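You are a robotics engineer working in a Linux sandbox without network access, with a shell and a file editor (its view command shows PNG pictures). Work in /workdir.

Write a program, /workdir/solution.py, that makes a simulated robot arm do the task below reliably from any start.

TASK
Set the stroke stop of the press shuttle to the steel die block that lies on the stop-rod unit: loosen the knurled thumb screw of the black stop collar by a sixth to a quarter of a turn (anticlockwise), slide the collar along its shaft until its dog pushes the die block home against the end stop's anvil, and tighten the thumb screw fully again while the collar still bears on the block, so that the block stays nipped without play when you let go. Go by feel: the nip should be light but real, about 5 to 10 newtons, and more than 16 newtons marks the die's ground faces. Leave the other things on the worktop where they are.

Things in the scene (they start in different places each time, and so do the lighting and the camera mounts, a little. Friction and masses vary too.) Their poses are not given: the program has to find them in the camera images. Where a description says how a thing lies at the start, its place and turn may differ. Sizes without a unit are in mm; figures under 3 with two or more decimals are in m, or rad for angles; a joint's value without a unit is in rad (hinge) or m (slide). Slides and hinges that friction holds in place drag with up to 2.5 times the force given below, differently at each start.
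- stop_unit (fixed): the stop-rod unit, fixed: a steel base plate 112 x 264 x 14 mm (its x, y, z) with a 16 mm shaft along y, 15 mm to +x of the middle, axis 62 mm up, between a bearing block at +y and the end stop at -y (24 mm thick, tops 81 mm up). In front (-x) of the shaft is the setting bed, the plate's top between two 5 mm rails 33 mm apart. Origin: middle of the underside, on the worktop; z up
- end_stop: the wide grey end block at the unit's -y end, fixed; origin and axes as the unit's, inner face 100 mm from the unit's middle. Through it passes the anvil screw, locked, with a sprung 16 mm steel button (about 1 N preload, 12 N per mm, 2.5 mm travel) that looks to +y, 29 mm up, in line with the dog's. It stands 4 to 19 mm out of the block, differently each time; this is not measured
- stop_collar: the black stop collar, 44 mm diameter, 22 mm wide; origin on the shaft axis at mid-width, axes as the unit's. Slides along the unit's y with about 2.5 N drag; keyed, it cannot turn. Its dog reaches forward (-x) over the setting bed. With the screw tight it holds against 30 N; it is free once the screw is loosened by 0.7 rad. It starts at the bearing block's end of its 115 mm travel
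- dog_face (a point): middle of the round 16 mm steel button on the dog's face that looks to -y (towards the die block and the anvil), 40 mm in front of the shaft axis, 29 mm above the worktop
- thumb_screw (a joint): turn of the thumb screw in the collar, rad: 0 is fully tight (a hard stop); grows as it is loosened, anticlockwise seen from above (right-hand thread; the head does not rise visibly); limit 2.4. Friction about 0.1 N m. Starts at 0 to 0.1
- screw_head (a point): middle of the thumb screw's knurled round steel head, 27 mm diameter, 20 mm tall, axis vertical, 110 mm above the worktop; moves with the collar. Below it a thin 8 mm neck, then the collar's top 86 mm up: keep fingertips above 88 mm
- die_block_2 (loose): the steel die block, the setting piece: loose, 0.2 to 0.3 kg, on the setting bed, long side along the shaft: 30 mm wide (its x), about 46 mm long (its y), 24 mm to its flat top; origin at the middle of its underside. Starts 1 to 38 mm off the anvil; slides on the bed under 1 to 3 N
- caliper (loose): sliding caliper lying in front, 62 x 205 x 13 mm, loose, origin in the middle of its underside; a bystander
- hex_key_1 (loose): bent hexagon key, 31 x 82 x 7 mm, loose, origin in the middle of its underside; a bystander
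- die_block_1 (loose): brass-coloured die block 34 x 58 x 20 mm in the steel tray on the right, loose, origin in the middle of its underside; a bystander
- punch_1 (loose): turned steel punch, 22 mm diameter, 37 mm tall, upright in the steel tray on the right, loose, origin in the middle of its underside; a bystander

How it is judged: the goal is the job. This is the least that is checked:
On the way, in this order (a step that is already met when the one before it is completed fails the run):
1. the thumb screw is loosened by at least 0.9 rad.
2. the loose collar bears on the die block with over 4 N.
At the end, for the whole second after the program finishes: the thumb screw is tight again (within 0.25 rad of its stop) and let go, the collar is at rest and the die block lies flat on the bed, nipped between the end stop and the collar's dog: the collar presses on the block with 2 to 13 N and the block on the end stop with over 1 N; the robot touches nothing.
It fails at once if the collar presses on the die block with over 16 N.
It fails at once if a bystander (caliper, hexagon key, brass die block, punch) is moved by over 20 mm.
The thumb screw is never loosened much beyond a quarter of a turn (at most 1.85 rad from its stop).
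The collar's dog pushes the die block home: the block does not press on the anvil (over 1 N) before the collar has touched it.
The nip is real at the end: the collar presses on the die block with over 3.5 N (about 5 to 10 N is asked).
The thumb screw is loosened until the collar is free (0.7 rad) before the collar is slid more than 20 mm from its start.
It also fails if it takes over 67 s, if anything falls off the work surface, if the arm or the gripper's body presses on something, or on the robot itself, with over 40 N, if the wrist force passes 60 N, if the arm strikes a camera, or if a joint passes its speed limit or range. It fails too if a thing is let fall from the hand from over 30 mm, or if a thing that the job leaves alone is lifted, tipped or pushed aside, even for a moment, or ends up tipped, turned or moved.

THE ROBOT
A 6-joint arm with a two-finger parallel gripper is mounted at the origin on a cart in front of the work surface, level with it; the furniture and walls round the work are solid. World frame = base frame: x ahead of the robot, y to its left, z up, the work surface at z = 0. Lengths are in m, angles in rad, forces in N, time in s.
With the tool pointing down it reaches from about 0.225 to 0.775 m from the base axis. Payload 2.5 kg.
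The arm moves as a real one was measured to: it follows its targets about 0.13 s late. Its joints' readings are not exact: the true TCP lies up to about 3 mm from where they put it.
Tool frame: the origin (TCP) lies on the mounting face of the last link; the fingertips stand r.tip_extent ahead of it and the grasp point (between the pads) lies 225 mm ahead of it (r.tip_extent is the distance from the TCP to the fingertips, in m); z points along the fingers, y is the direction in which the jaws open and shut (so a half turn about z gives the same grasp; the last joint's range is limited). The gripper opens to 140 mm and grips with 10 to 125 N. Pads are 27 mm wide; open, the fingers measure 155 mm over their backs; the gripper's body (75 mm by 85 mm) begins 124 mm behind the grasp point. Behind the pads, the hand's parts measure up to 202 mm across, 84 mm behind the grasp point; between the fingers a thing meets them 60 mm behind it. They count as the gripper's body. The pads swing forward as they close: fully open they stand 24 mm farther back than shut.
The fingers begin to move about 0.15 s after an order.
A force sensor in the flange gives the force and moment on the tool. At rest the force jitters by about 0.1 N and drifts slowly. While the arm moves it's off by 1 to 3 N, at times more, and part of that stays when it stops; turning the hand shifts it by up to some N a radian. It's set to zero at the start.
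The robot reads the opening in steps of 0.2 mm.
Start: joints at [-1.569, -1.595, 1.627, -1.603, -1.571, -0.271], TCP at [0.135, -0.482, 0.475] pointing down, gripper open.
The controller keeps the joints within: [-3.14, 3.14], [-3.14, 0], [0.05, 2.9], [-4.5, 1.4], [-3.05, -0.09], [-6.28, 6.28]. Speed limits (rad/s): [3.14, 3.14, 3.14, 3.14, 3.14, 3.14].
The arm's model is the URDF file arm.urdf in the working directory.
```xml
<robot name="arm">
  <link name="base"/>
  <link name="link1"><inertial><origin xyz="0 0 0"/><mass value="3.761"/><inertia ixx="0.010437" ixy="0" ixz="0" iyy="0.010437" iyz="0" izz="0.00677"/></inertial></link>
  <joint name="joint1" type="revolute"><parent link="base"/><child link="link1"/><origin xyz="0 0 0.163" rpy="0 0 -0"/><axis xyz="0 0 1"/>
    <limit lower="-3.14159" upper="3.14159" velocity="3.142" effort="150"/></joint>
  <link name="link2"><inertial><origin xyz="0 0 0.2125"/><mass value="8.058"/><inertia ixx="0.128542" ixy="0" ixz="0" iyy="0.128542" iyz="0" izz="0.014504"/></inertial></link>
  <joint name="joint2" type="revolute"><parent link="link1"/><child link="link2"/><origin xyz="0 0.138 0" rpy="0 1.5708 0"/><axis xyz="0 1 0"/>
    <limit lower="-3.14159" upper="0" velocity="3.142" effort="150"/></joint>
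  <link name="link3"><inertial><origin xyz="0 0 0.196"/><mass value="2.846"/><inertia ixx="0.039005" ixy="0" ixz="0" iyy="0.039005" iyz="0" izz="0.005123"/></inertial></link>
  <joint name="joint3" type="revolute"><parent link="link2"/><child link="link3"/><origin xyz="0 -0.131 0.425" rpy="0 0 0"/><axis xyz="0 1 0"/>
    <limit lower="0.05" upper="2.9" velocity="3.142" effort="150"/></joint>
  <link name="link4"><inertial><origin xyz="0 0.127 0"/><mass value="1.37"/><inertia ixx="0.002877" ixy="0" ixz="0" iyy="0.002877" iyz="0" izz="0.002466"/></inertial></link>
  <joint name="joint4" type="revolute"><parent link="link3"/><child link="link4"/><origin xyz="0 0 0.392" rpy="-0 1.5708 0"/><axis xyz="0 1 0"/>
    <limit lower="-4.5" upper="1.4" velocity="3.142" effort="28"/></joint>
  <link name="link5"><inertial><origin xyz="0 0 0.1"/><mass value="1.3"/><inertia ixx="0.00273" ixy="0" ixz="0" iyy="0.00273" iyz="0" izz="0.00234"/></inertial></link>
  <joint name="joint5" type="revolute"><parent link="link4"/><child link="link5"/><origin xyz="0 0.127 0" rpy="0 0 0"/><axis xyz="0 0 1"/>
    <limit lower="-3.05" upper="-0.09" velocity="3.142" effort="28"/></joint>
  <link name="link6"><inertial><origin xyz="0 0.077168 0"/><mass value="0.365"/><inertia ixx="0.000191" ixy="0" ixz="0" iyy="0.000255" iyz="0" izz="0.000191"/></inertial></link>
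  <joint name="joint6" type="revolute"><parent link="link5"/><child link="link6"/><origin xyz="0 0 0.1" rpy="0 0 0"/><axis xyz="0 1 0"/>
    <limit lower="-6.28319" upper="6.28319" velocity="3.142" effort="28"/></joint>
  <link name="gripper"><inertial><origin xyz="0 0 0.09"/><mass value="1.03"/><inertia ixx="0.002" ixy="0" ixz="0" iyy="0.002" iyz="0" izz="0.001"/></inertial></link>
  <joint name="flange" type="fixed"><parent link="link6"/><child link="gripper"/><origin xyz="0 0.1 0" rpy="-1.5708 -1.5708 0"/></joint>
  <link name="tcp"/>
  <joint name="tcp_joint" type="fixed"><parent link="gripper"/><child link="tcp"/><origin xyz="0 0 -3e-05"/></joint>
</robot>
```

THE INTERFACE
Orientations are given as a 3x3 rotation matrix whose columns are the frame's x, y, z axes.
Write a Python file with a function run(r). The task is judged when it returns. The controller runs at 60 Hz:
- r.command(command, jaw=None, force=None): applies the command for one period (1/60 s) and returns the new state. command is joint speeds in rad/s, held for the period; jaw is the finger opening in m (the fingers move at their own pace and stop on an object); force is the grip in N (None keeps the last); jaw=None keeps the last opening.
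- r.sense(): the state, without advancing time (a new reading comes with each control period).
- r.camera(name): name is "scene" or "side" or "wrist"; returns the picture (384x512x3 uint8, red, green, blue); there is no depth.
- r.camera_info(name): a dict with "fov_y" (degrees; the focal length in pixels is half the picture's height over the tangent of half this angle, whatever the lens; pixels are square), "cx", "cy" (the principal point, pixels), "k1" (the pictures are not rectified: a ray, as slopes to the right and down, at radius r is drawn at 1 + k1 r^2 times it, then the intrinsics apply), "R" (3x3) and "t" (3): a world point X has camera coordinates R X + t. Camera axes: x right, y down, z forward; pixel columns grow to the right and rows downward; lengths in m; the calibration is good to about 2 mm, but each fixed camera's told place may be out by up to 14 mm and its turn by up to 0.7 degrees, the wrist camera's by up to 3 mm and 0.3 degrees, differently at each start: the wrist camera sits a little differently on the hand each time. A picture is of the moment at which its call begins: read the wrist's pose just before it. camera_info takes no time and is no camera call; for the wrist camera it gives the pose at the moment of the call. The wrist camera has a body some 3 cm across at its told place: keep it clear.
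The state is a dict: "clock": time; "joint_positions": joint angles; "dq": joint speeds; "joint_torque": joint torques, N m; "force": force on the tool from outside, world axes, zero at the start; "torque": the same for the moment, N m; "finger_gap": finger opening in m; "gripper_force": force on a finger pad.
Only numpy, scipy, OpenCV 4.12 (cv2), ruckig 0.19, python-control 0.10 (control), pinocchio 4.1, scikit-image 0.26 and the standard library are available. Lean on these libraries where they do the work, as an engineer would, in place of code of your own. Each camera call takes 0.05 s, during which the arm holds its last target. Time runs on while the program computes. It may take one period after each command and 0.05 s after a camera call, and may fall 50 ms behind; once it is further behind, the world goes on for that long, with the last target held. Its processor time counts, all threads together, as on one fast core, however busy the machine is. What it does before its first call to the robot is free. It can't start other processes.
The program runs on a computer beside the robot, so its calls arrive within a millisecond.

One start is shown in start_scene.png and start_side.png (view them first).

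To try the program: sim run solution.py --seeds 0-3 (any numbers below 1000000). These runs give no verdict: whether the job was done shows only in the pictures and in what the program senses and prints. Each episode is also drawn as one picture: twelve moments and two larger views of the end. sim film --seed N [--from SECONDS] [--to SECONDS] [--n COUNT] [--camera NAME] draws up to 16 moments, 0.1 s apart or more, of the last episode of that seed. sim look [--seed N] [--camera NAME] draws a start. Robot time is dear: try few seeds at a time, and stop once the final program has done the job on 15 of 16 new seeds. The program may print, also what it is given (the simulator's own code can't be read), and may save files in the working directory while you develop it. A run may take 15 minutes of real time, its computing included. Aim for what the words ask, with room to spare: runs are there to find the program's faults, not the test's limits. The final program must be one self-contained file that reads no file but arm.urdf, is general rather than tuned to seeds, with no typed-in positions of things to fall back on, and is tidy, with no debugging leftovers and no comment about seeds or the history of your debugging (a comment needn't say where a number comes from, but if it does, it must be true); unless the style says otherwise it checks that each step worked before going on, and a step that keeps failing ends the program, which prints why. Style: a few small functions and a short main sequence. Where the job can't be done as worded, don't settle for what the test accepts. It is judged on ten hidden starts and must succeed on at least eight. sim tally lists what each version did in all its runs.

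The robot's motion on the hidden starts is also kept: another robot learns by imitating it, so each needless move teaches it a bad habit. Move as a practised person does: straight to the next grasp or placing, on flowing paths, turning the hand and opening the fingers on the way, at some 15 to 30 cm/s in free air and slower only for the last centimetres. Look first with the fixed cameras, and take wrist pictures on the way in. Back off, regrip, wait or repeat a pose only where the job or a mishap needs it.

View /workdir/start_scene.png

View /workdir/start_side.png

```bash
cd /workdir; ls -la; sim --help; sim run --help; sim look --help; sim film --help; nproc; python -V
```

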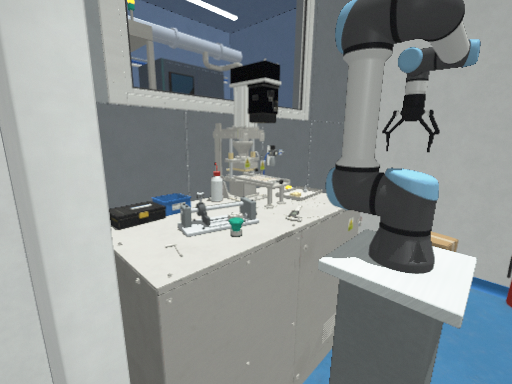

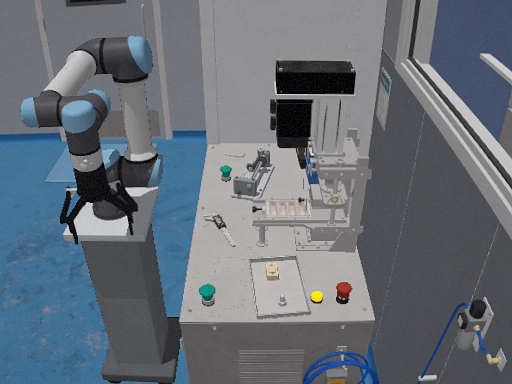

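```text
total 592
drwxr-xr-x  3 agent agent   4096 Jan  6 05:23 .
drwxr-xr-x 23 root  root    4096 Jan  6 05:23 ..
-rw-r--r--  1 agent agent   2853 Jan  1  1970 arm.urdf
drwxr-xr-x  2 agent agent   4096 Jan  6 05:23 pics
-rw-r--r--  1 agent agent 255769 Jan  1  1970 start_scene.png
-rw-r--r--  1 agent agent 328976 Jan  1  1970 start_side.png
usage: sim [-h] {run,look,film,tally} ...

positional arguments:
  {run,look,film,tally}

options:
  -h, --help            show this help message and exit
usage: sim run [-h] [--seeds SEEDS] [--film] program

positional arguments:
  program

options:
  -h, --help     show this help message and exit
  --seeds SEEDS
  --film
usage: sim look [-h] [--seed SEED] [--camera CAMERA]

options:
  -h, --help       show this help message and exit
  --seed SEED
  --camera CAMERA
usage: sim film [-h] [--seed SEED] [--from START] [--to STOP] [--n N]
                [--camera CAMERA]

options:
  -h, --help       show this help message and exit
  --seed SEED
  --from START
  --to STOP
  --n N
  --camera CAMERA
4
Python 3.13.15
```

```bash
cd /workdir; ls pics; mkdir -p dev; cat > dev/cap.py <<'E'
import numpy as np, pickle, time
def run(r):
    d={}
    for n in ("scene","side","wrist"):
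        d[n]=(r.camera_info(n), r.camera(n))
        i=d[n][0]; print(n,{k:np.round(v,4).tolist() for k,v in i.items()}, np.round(-np.array(i['R']).T@i['t'],3))
    d['s']=r.sense(); print(d['s'], r.tip_extent, [a for a in dir(r) if a[0]!='_'])
    pickle.dump(d,open(f"dev/cap_{time.time_ns()}.pkl","wb"))
E
sim run dev/cap.py --seeds 0-1; ls dev pics; sim look --seed 2 --camera side; sim tally
```

```text
seed 0: ran (1.45 s)
  peaks (forces smoothed over 0.04 s; joint_speed as a share of its limit): {'wrist_N': 0.02, 'joint_speed': 0.0}
  printed:
    scene {'fov_y': 74.0, 'cx': 257.8583, 'cy': 191.8223, 'k1': -0.006, 'R': [[-0.747, -0.6642, -0.027], [-0.1329, 0.189, -0.9729], [0.6514, -0.7232, -0.2295]], 't': [0.3413, 0.1572, 0.6724]} [-0.162  0.683  0.316]
    side {'fov_y': 42.9252, 'cx': 253.654, 'cy': 192.7453, 'k1': -0.1906, 'R': [[0.9997, 0.0086, -0.025], [-0.0163, -0.5443, -0.8387], [-0.0208, 0.8389, -0.544]], 't': [-0.5027, 0.0704, 1.7958]} [ 0.541 -1.464  1.023]
    wrist {'fov_y': 52.9533, 'cx': 253.602, 'cy': 189.6573, 'k1': -0.0285, 'R': [[-0.963, -0.2694, 0.0016], [-0.261, 0.9342, 0.2433], [-0.067, 0.2339, -0.9699]], 't': [-0.0208, 0.4538, 0.5845]} [ 0.138 -0.566  0.457]
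    {'clock': 0.15, 'joint_positions': array([-1.5693  , -1.5945  ,  1.6272  , -1.6035  , -1.5708  , -0.271296]), 'dq': array([-4.81094785e-05,  5.90619718e-04, -1.77365637e-03, -8.93196530e-04,
           -4.08618512e-04, -6.03365771e-04]), 'joint_torque': array([ 1.07759368e-02, -2.27222744e+01, -2.36943919e+01, -2.64576395e+00,
           -1.03371352e-02,  8.73692196e-03]), 'force': array([-0.04348483,  0.1271677 , -0.09985371]), 'torque': array([-0.01053917,  0.00581886,  0.01942093]), 'gripper_force': 0.0, 'finger_gap': 0.139995} 0.2439 ['Unreachable', 'camera', 'camera_info', 'command', 'sense', 'tip_extent']
seed 1: ran (1.45 s)
  peaks (forces smoothed over 0.04 s; joint_speed as a share of its limit): {'wrist_N': 0.02, 'joint_speed': 0.0}
  printed:
    scene {'fov_y': 74.0, 'cx': 257.8583, 'cy': 191.8223, 'k1': -0.006, 'R': [[-0.7212, -0.6926, -0.0082], [-0.1544, 0.1723, -0.9729], [0.6753, -0.7004, -0.2313]], 't': [0.3874, 0.1597, 0.6613]} [-0.142  0.704  0.311]
    side {'fov_y': 42.9252, 'cx': 253.654, 'cy': 192.7453, 'k1': -0.1906, 'R': [[0.9997, 0.0218, -0.0125], [0.0021, -0.5686, -0.8226], [-0.025, 0.8223, -0.5685]], 't': [-0.5139, 0.0305, 1.8097]} [ 0.559 -1.46   1.047]
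    wrist {'fov_y': 52.9533, 'cx': 253.602, 'cy': 189.6573, 'k1': -0.0285, 'R': [[-0.963, -0.2694, 0.0016], [-0.261, 0.9342, 0.2433], [-0.067, 0.2339, -0.9699]], 't': [-0.0209, 0.4538, 0.5845]} [ 0.138 -0.566  0.457]
    {'clock': 0.15, 'joint_positions': array([-1.5693  , -1.5945  ,  1.6272  , -1.6035  , -1.5708  , -0.271296]), 'dq': array([-3.01497009e-05, -9.91440582e-04, -1.09533864e-03, -2.03603533e-04,
           -1.63526580e-05,  1.67844042e-03]), 'joint_torque': array([-1.12476702e-02, -2.26815573e+01, -2.37052658e+01, -2.62860621e+00,
            9.43835943e-03,  5.30909187e-03]), 'force': array([ 0.12707844, -0.03769483,  0.01663352]), 'torque': array([0.01605233, 0.00072674, 0.00024028]), 'gripper_force': 0.0, 'finger_gap': 0.139995} 0.2439 ['Unreachable', 'camera', 'camera_info', 'command', 'sense', 'tip_extent']
2 run
dev:
cap.py
cap_1799213047605709235.pkl
cap_1799213047608410387.pkl

pics:
picture: /workdir/pics/look_1.png
version 1, dev/cap.py: 2 runs, on seeds 0-1; peak wrist force 0 N, highest fall 0 mm, largest shift of a thing to be left alone 0 mm
The program as it stands hasn't run.
```

```bash
cd /workdir; for s in 3 4 5 6 7 8; do sim look --seed $s --camera side; sim look --seed $s --camera scene; done; ls pics; python -c "
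import cv2,glob
for f in sorted(glob.glob('pics/*')): print(f,cv2.imread(f).shape)"
```

View /workdir/pics/look_1.png

```text
picture: /workdir/pics/look_2.png
picture: /workdir/pics/look_3.png
picture: /workdir/pics/look_4.png
picture: /workdir/pics/look_5.png
picture: /workdir/pics/look_6.png
picture: /workdir/pics/look_7.png
picture: /workdir/pics/look_8.png
picture: /workdir/pics/look_9.png
picture: /workdir/pics/look_10.png
picture: /workdir/pics/look_11.png
picture: /workdir/pics/look_12.png
picture: /workdir/pics/look_13.png
look_1.png
look_10.png
look_11.png
look_12.png
look_13.png
look_2.png
look_3.png
look_4.png
look_5.png
look_6.png
look_7.png
look_8.png
look_9.png
pics/look_1.png (384, 512, 3)
pics/look_10.png (384, 512, 3)
pics/look_11.png (384, 512, 3)
pics/look_12.png (384, 512, 3)
pics/look_13.png (384, 512, 3)
pics/look_2.png (384, 512, 3)
pics/look_3.png (384, 512, 3)
pics/look_4.png (384, 512, 3)
pics/look_5.png (384, 512, 3)
pics/look_6.png (384, 512, 3)
pics/look_7.png (384, 512, 3)
pics/look_8.png (384, 512, 3)
pics/look_9.png (384, 512, 3)
```

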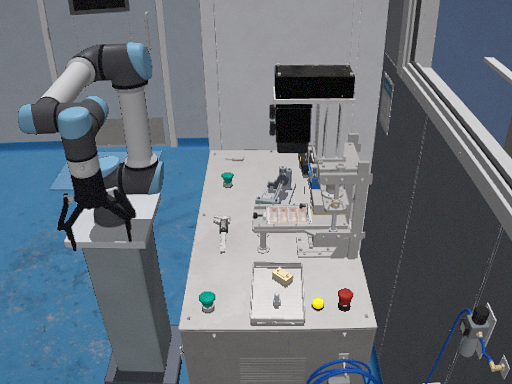

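```bash
cd /workdir; python -c "
import cv2,numpy as np
a=[cv2.resize(cv2.imread(f'pics/look_{i}.png')[125:235,195:335],None,fx=4,fy=4,interpolation=cv2.INTER_CUBIC) for i in (2,4,6,8,10,12)]
cv2.imwrite('dev/a.png',np.vstack([np.hstack(a[:3]),np.hstack(a[3:])]))
a=[cv2.resize(cv2.imread(f'pics/look_{i}.png')[160:270,150:290],None,fx=4,fy=4,interpolation=cv2.INTER_CUBIC) for i in (3,5,7,9,11,13)]
cv2.imwrite('dev/b.png',np.vstack([np.hstack(a[:3]),np.hstack(a[3:])]))
cv2.imwrite('dev/c.png',np.hstack([cv2.resize(cv2.imread(f),None,fx=2,fy=2,interpolation=cv2.INTER_CUBIC) for f in ('start_scene.png','start_side.png')]))
"
```

View /workdir/dev/a.png

View /workdir/dev/b.png

View /workdir/dev/c.png

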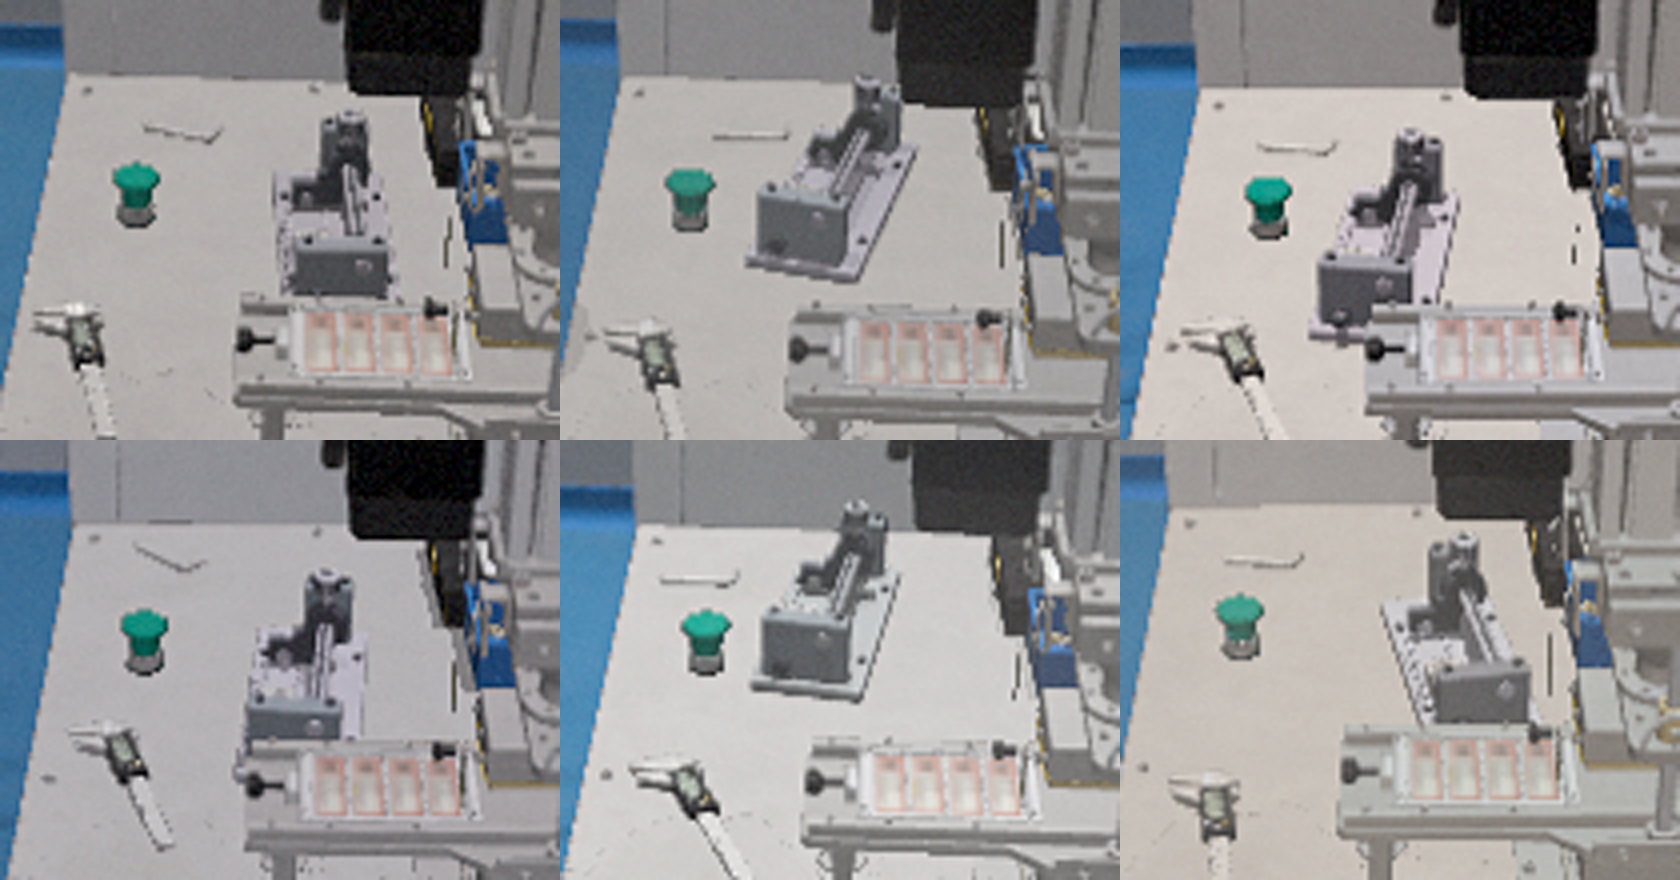

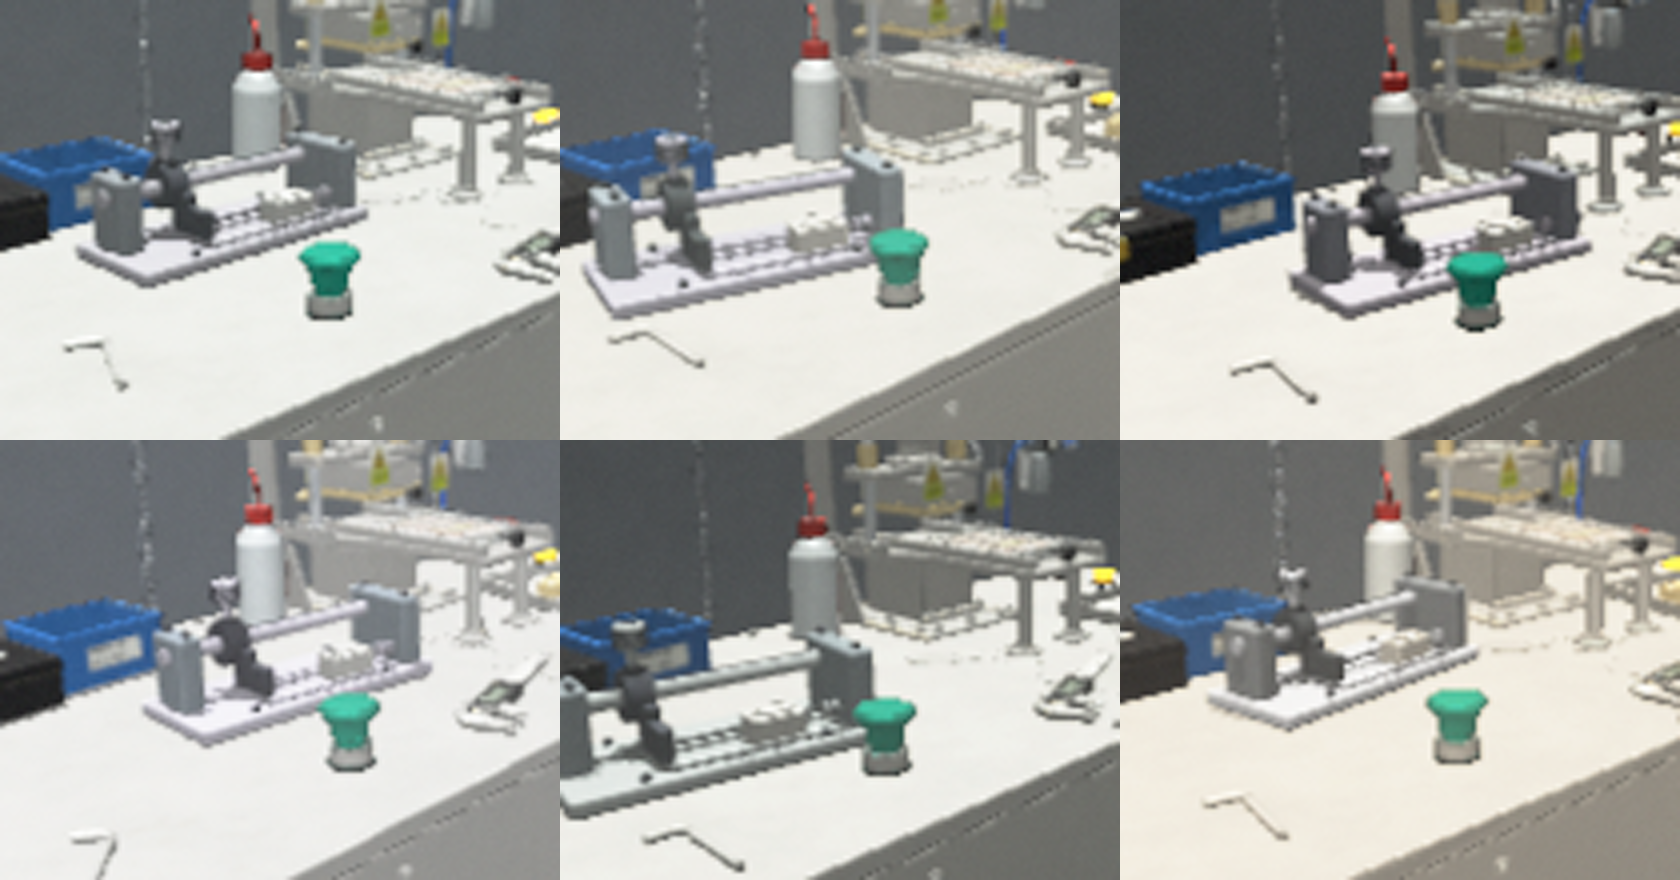

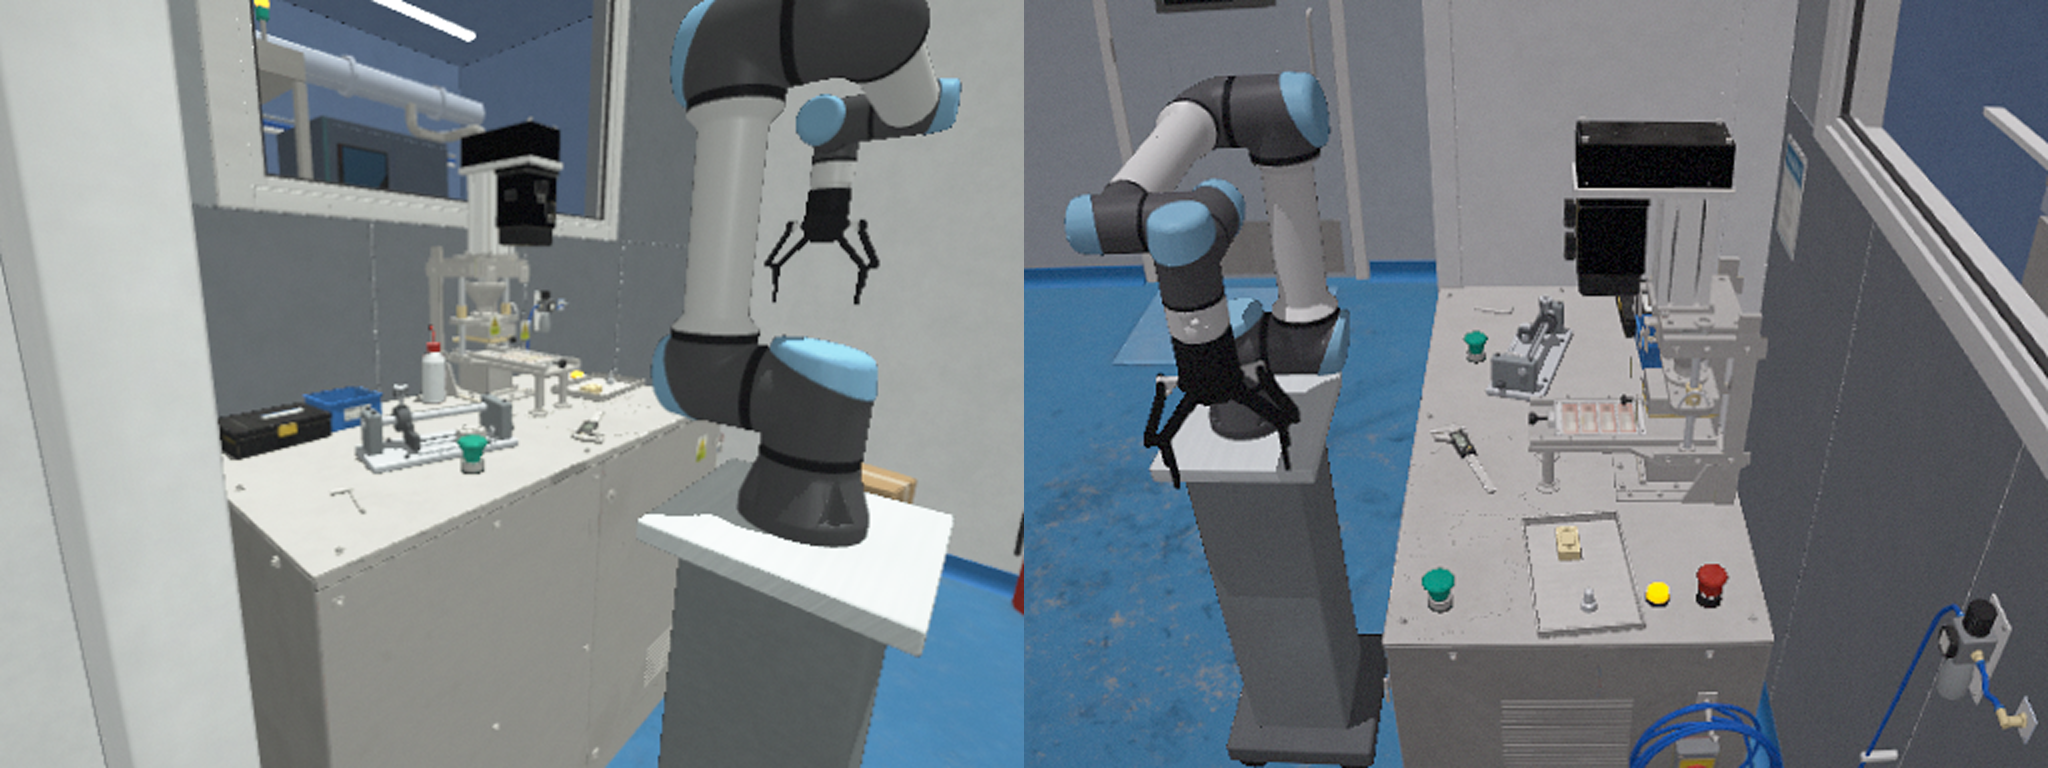

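```bash
cd /workdir; cat > dev/u.py <<'E'
import numpy as np,pickle,glob,cv2
def ray(i,uv):
    f=192/np.tan(np.radians(i['fov_y'])/2); d=(np.array(uv,float)-[i['cx'],i['cy']])/f; s=d.copy()
    for _ in range(20): s=d/(1+i['k1']*s@s)
    R=np.array(i['R']); v=R.T@np.r_[s,1]; return -R.T@np.array(i['t']), v/np.linalg.norm(v)
def tri(obs):
    A=0;b=0
    for i,uv in obs:
        o,v=ray(i,uv);P=np.eye(3)-np.outer(v,v);A=A+P;b=b+P@o
    return np.linalg.solve(A,b)
def onz(i,uv,z):
    o,v=ray(i,uv);return o+v*(z-o[2])/v[2]
def proj(i,X):
    f=192/np.tan(np.radians(i['fov_y'])/2);c=np.asarray(X)@np.array(i['R']).T+i['t'];s=c[...,:2]/c[...,2:]
    return s*(1+i['k1']*(s*s).sum(-1,keepdims=True))*f+[i['cx'],i['cy']]
E
python -c "
import sys;sys.path.insert(0,'dev')
from u import *
d=pickle.load(open(sorted(glob.glob('dev/cap_*'))[0],'rb'))
cv2.imwrite('dev/c.png',np.hstack([cv2.resize(d[n][1][...,::-1],None,fx=2,fy=2,interpolation=cv2.INTER_CUBIC) for n in ('scene','side')]))
cv2.imwrite('dev/w.png',d['wrist'][1][...,::-1])
"
```

View /workdir/dev/c.png

View /workdir/dev/w.png

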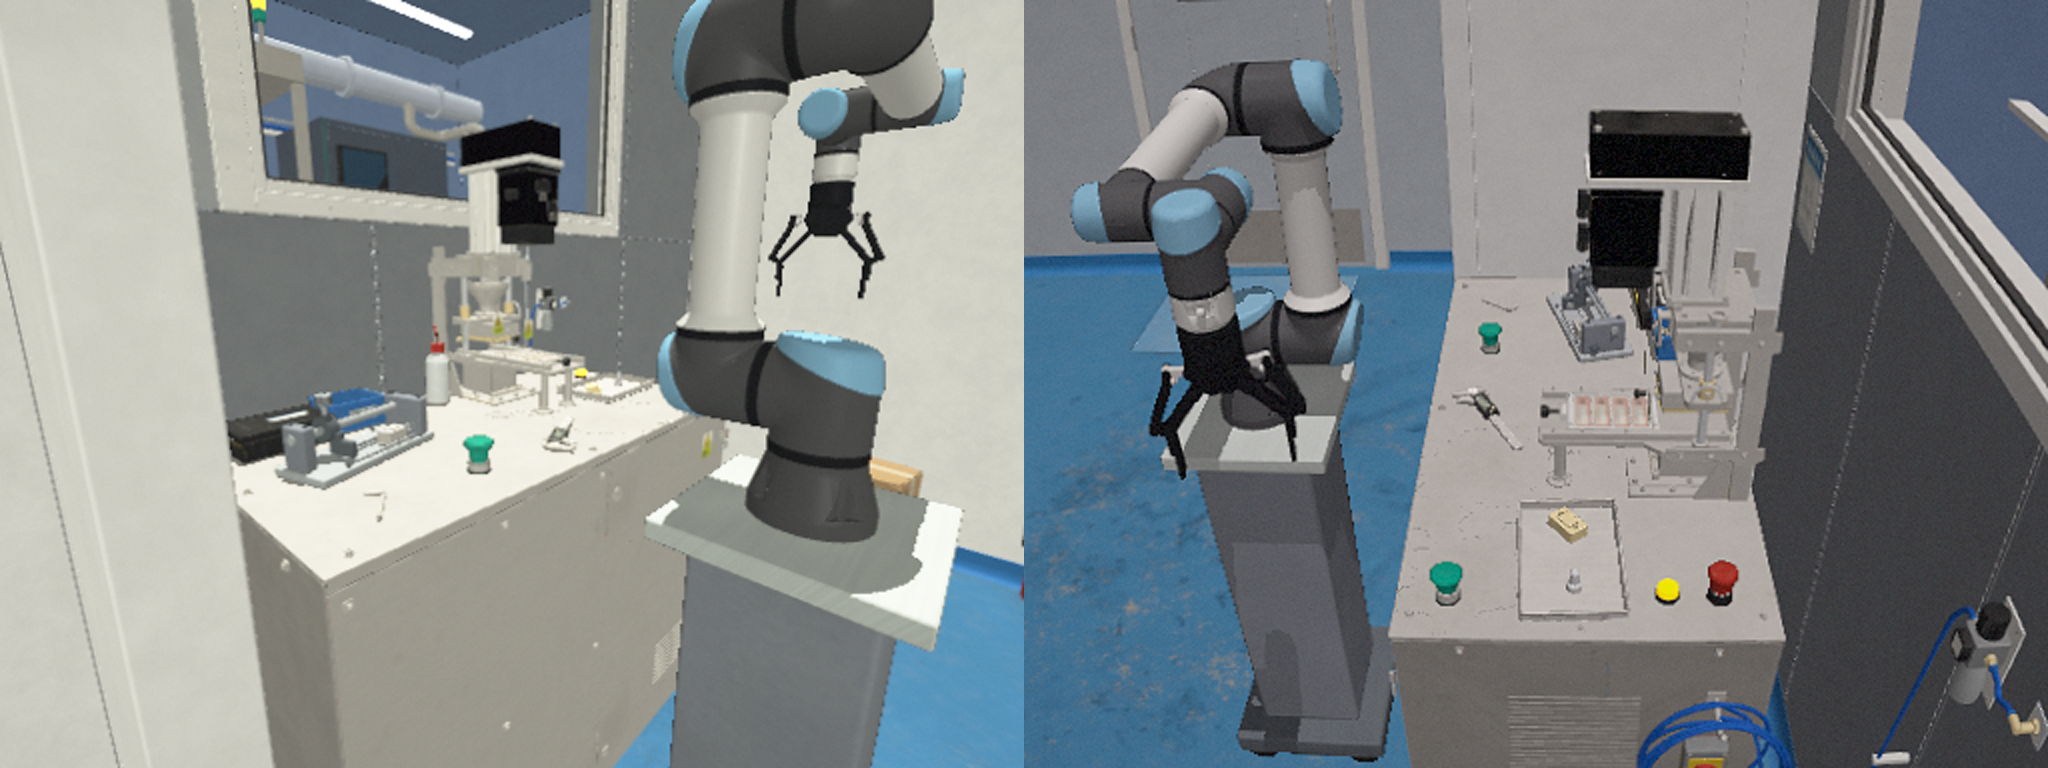

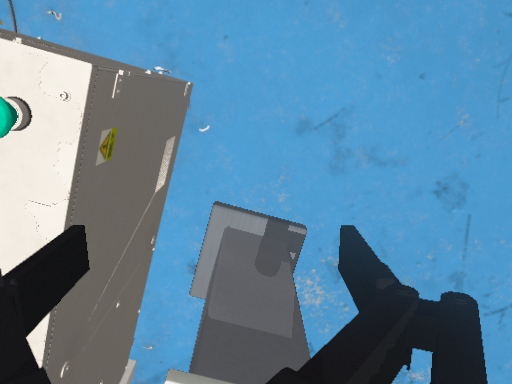

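```bash
cd /workdir; cat > dev/t.py <<'E'
import sys;sys.path.insert(0,'dev')
from u import *
import pinocchio as pin
np.set_printoptions(precision=4,suppress=True)
d=pickle.load(open(sorted(glob.glob('dev/cap_*'))[0],'rb'))
A,B=d['scene'][0],d['side'][0]
def T(n,a,b): print(n,tri([(A,np.array(a)/2),(B,(np.array(b)-[1024,0])/2)]))
T('screw',(320,398),(1580,270))
T('green',(479,440),(1490,328))
T('press top front +y',(528,117),(1592,112))
T('press top front -y',(560,125),(1590,128))
T('press low',(535,243),(1594,280))
T('shuttle knob',(566,362),(1546,411))
for p in [(1454,279),(1391,637),(1784,637)]: print(onz(B,(np.array(p)-[1024,0])/2,0))
for p in [(277,472),(323,489),(433,440)]: print(onz(A,np.array(p)/2,0))
print('bottle',onz(A,(218,202),0),'blue',onz(A,(185,212),0),'black',onz(A,(125,230),0))
m=pin.buildModelFromUrdf('arm.urdf');dd=m.createData();pin.framesForwardKinematics(m,dd,d['s']['joint_positions'])
M=dd.oMf[m.getFrameId('tcp')];print(M, m.nq)
W=d['wrist'][0];R=np.array(W['R']);print(M.rotation.T@R.T, M.rotation.T@(-R.T@W['t']-M.translation))
E
python dev/t.py
```

```text
screw [0.6135 0.3553 0.0979]
green [0.4279 0.1973 0.0402]
press top front +y [ 0.6099 -0.1189  0.5934]
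press top front -y [ 0.604  -0.2113  0.5977]
press low [ 0.6192 -0.1558  0.3471]
shuttle knob [ 0.5418 -0.1634  0.099 ]
[0.3294 0.4769 0.    ]
[ 0.3305 -0.5622  0.    ]
[ 0.8791 -0.5605  0.    ]
[0.633  0.4325 0.    ]
[0.522  0.4121 0.    ]
[0.5729 0.1791 0.    ]
bottle [0.7634 0.0261 0.    ] blue [0.7424 0.2067 0.    ] black [0.7166 0.4429 0.    ]
  R =
    0.269425    -0.963021 -7.21607e-06
   -0.963021    -0.269425  2.67805e-06
-4.52321e-06   6.2277e-06           -1
  p =   0.13472 -0.481517  0.475093
 6
[[ 0.     -0.9699 -0.2433]
 [ 1.     -0.0004  0.0015]
 [-0.0016 -0.2433  0.9699]] [0.0824 0.0201 0.0185]
```

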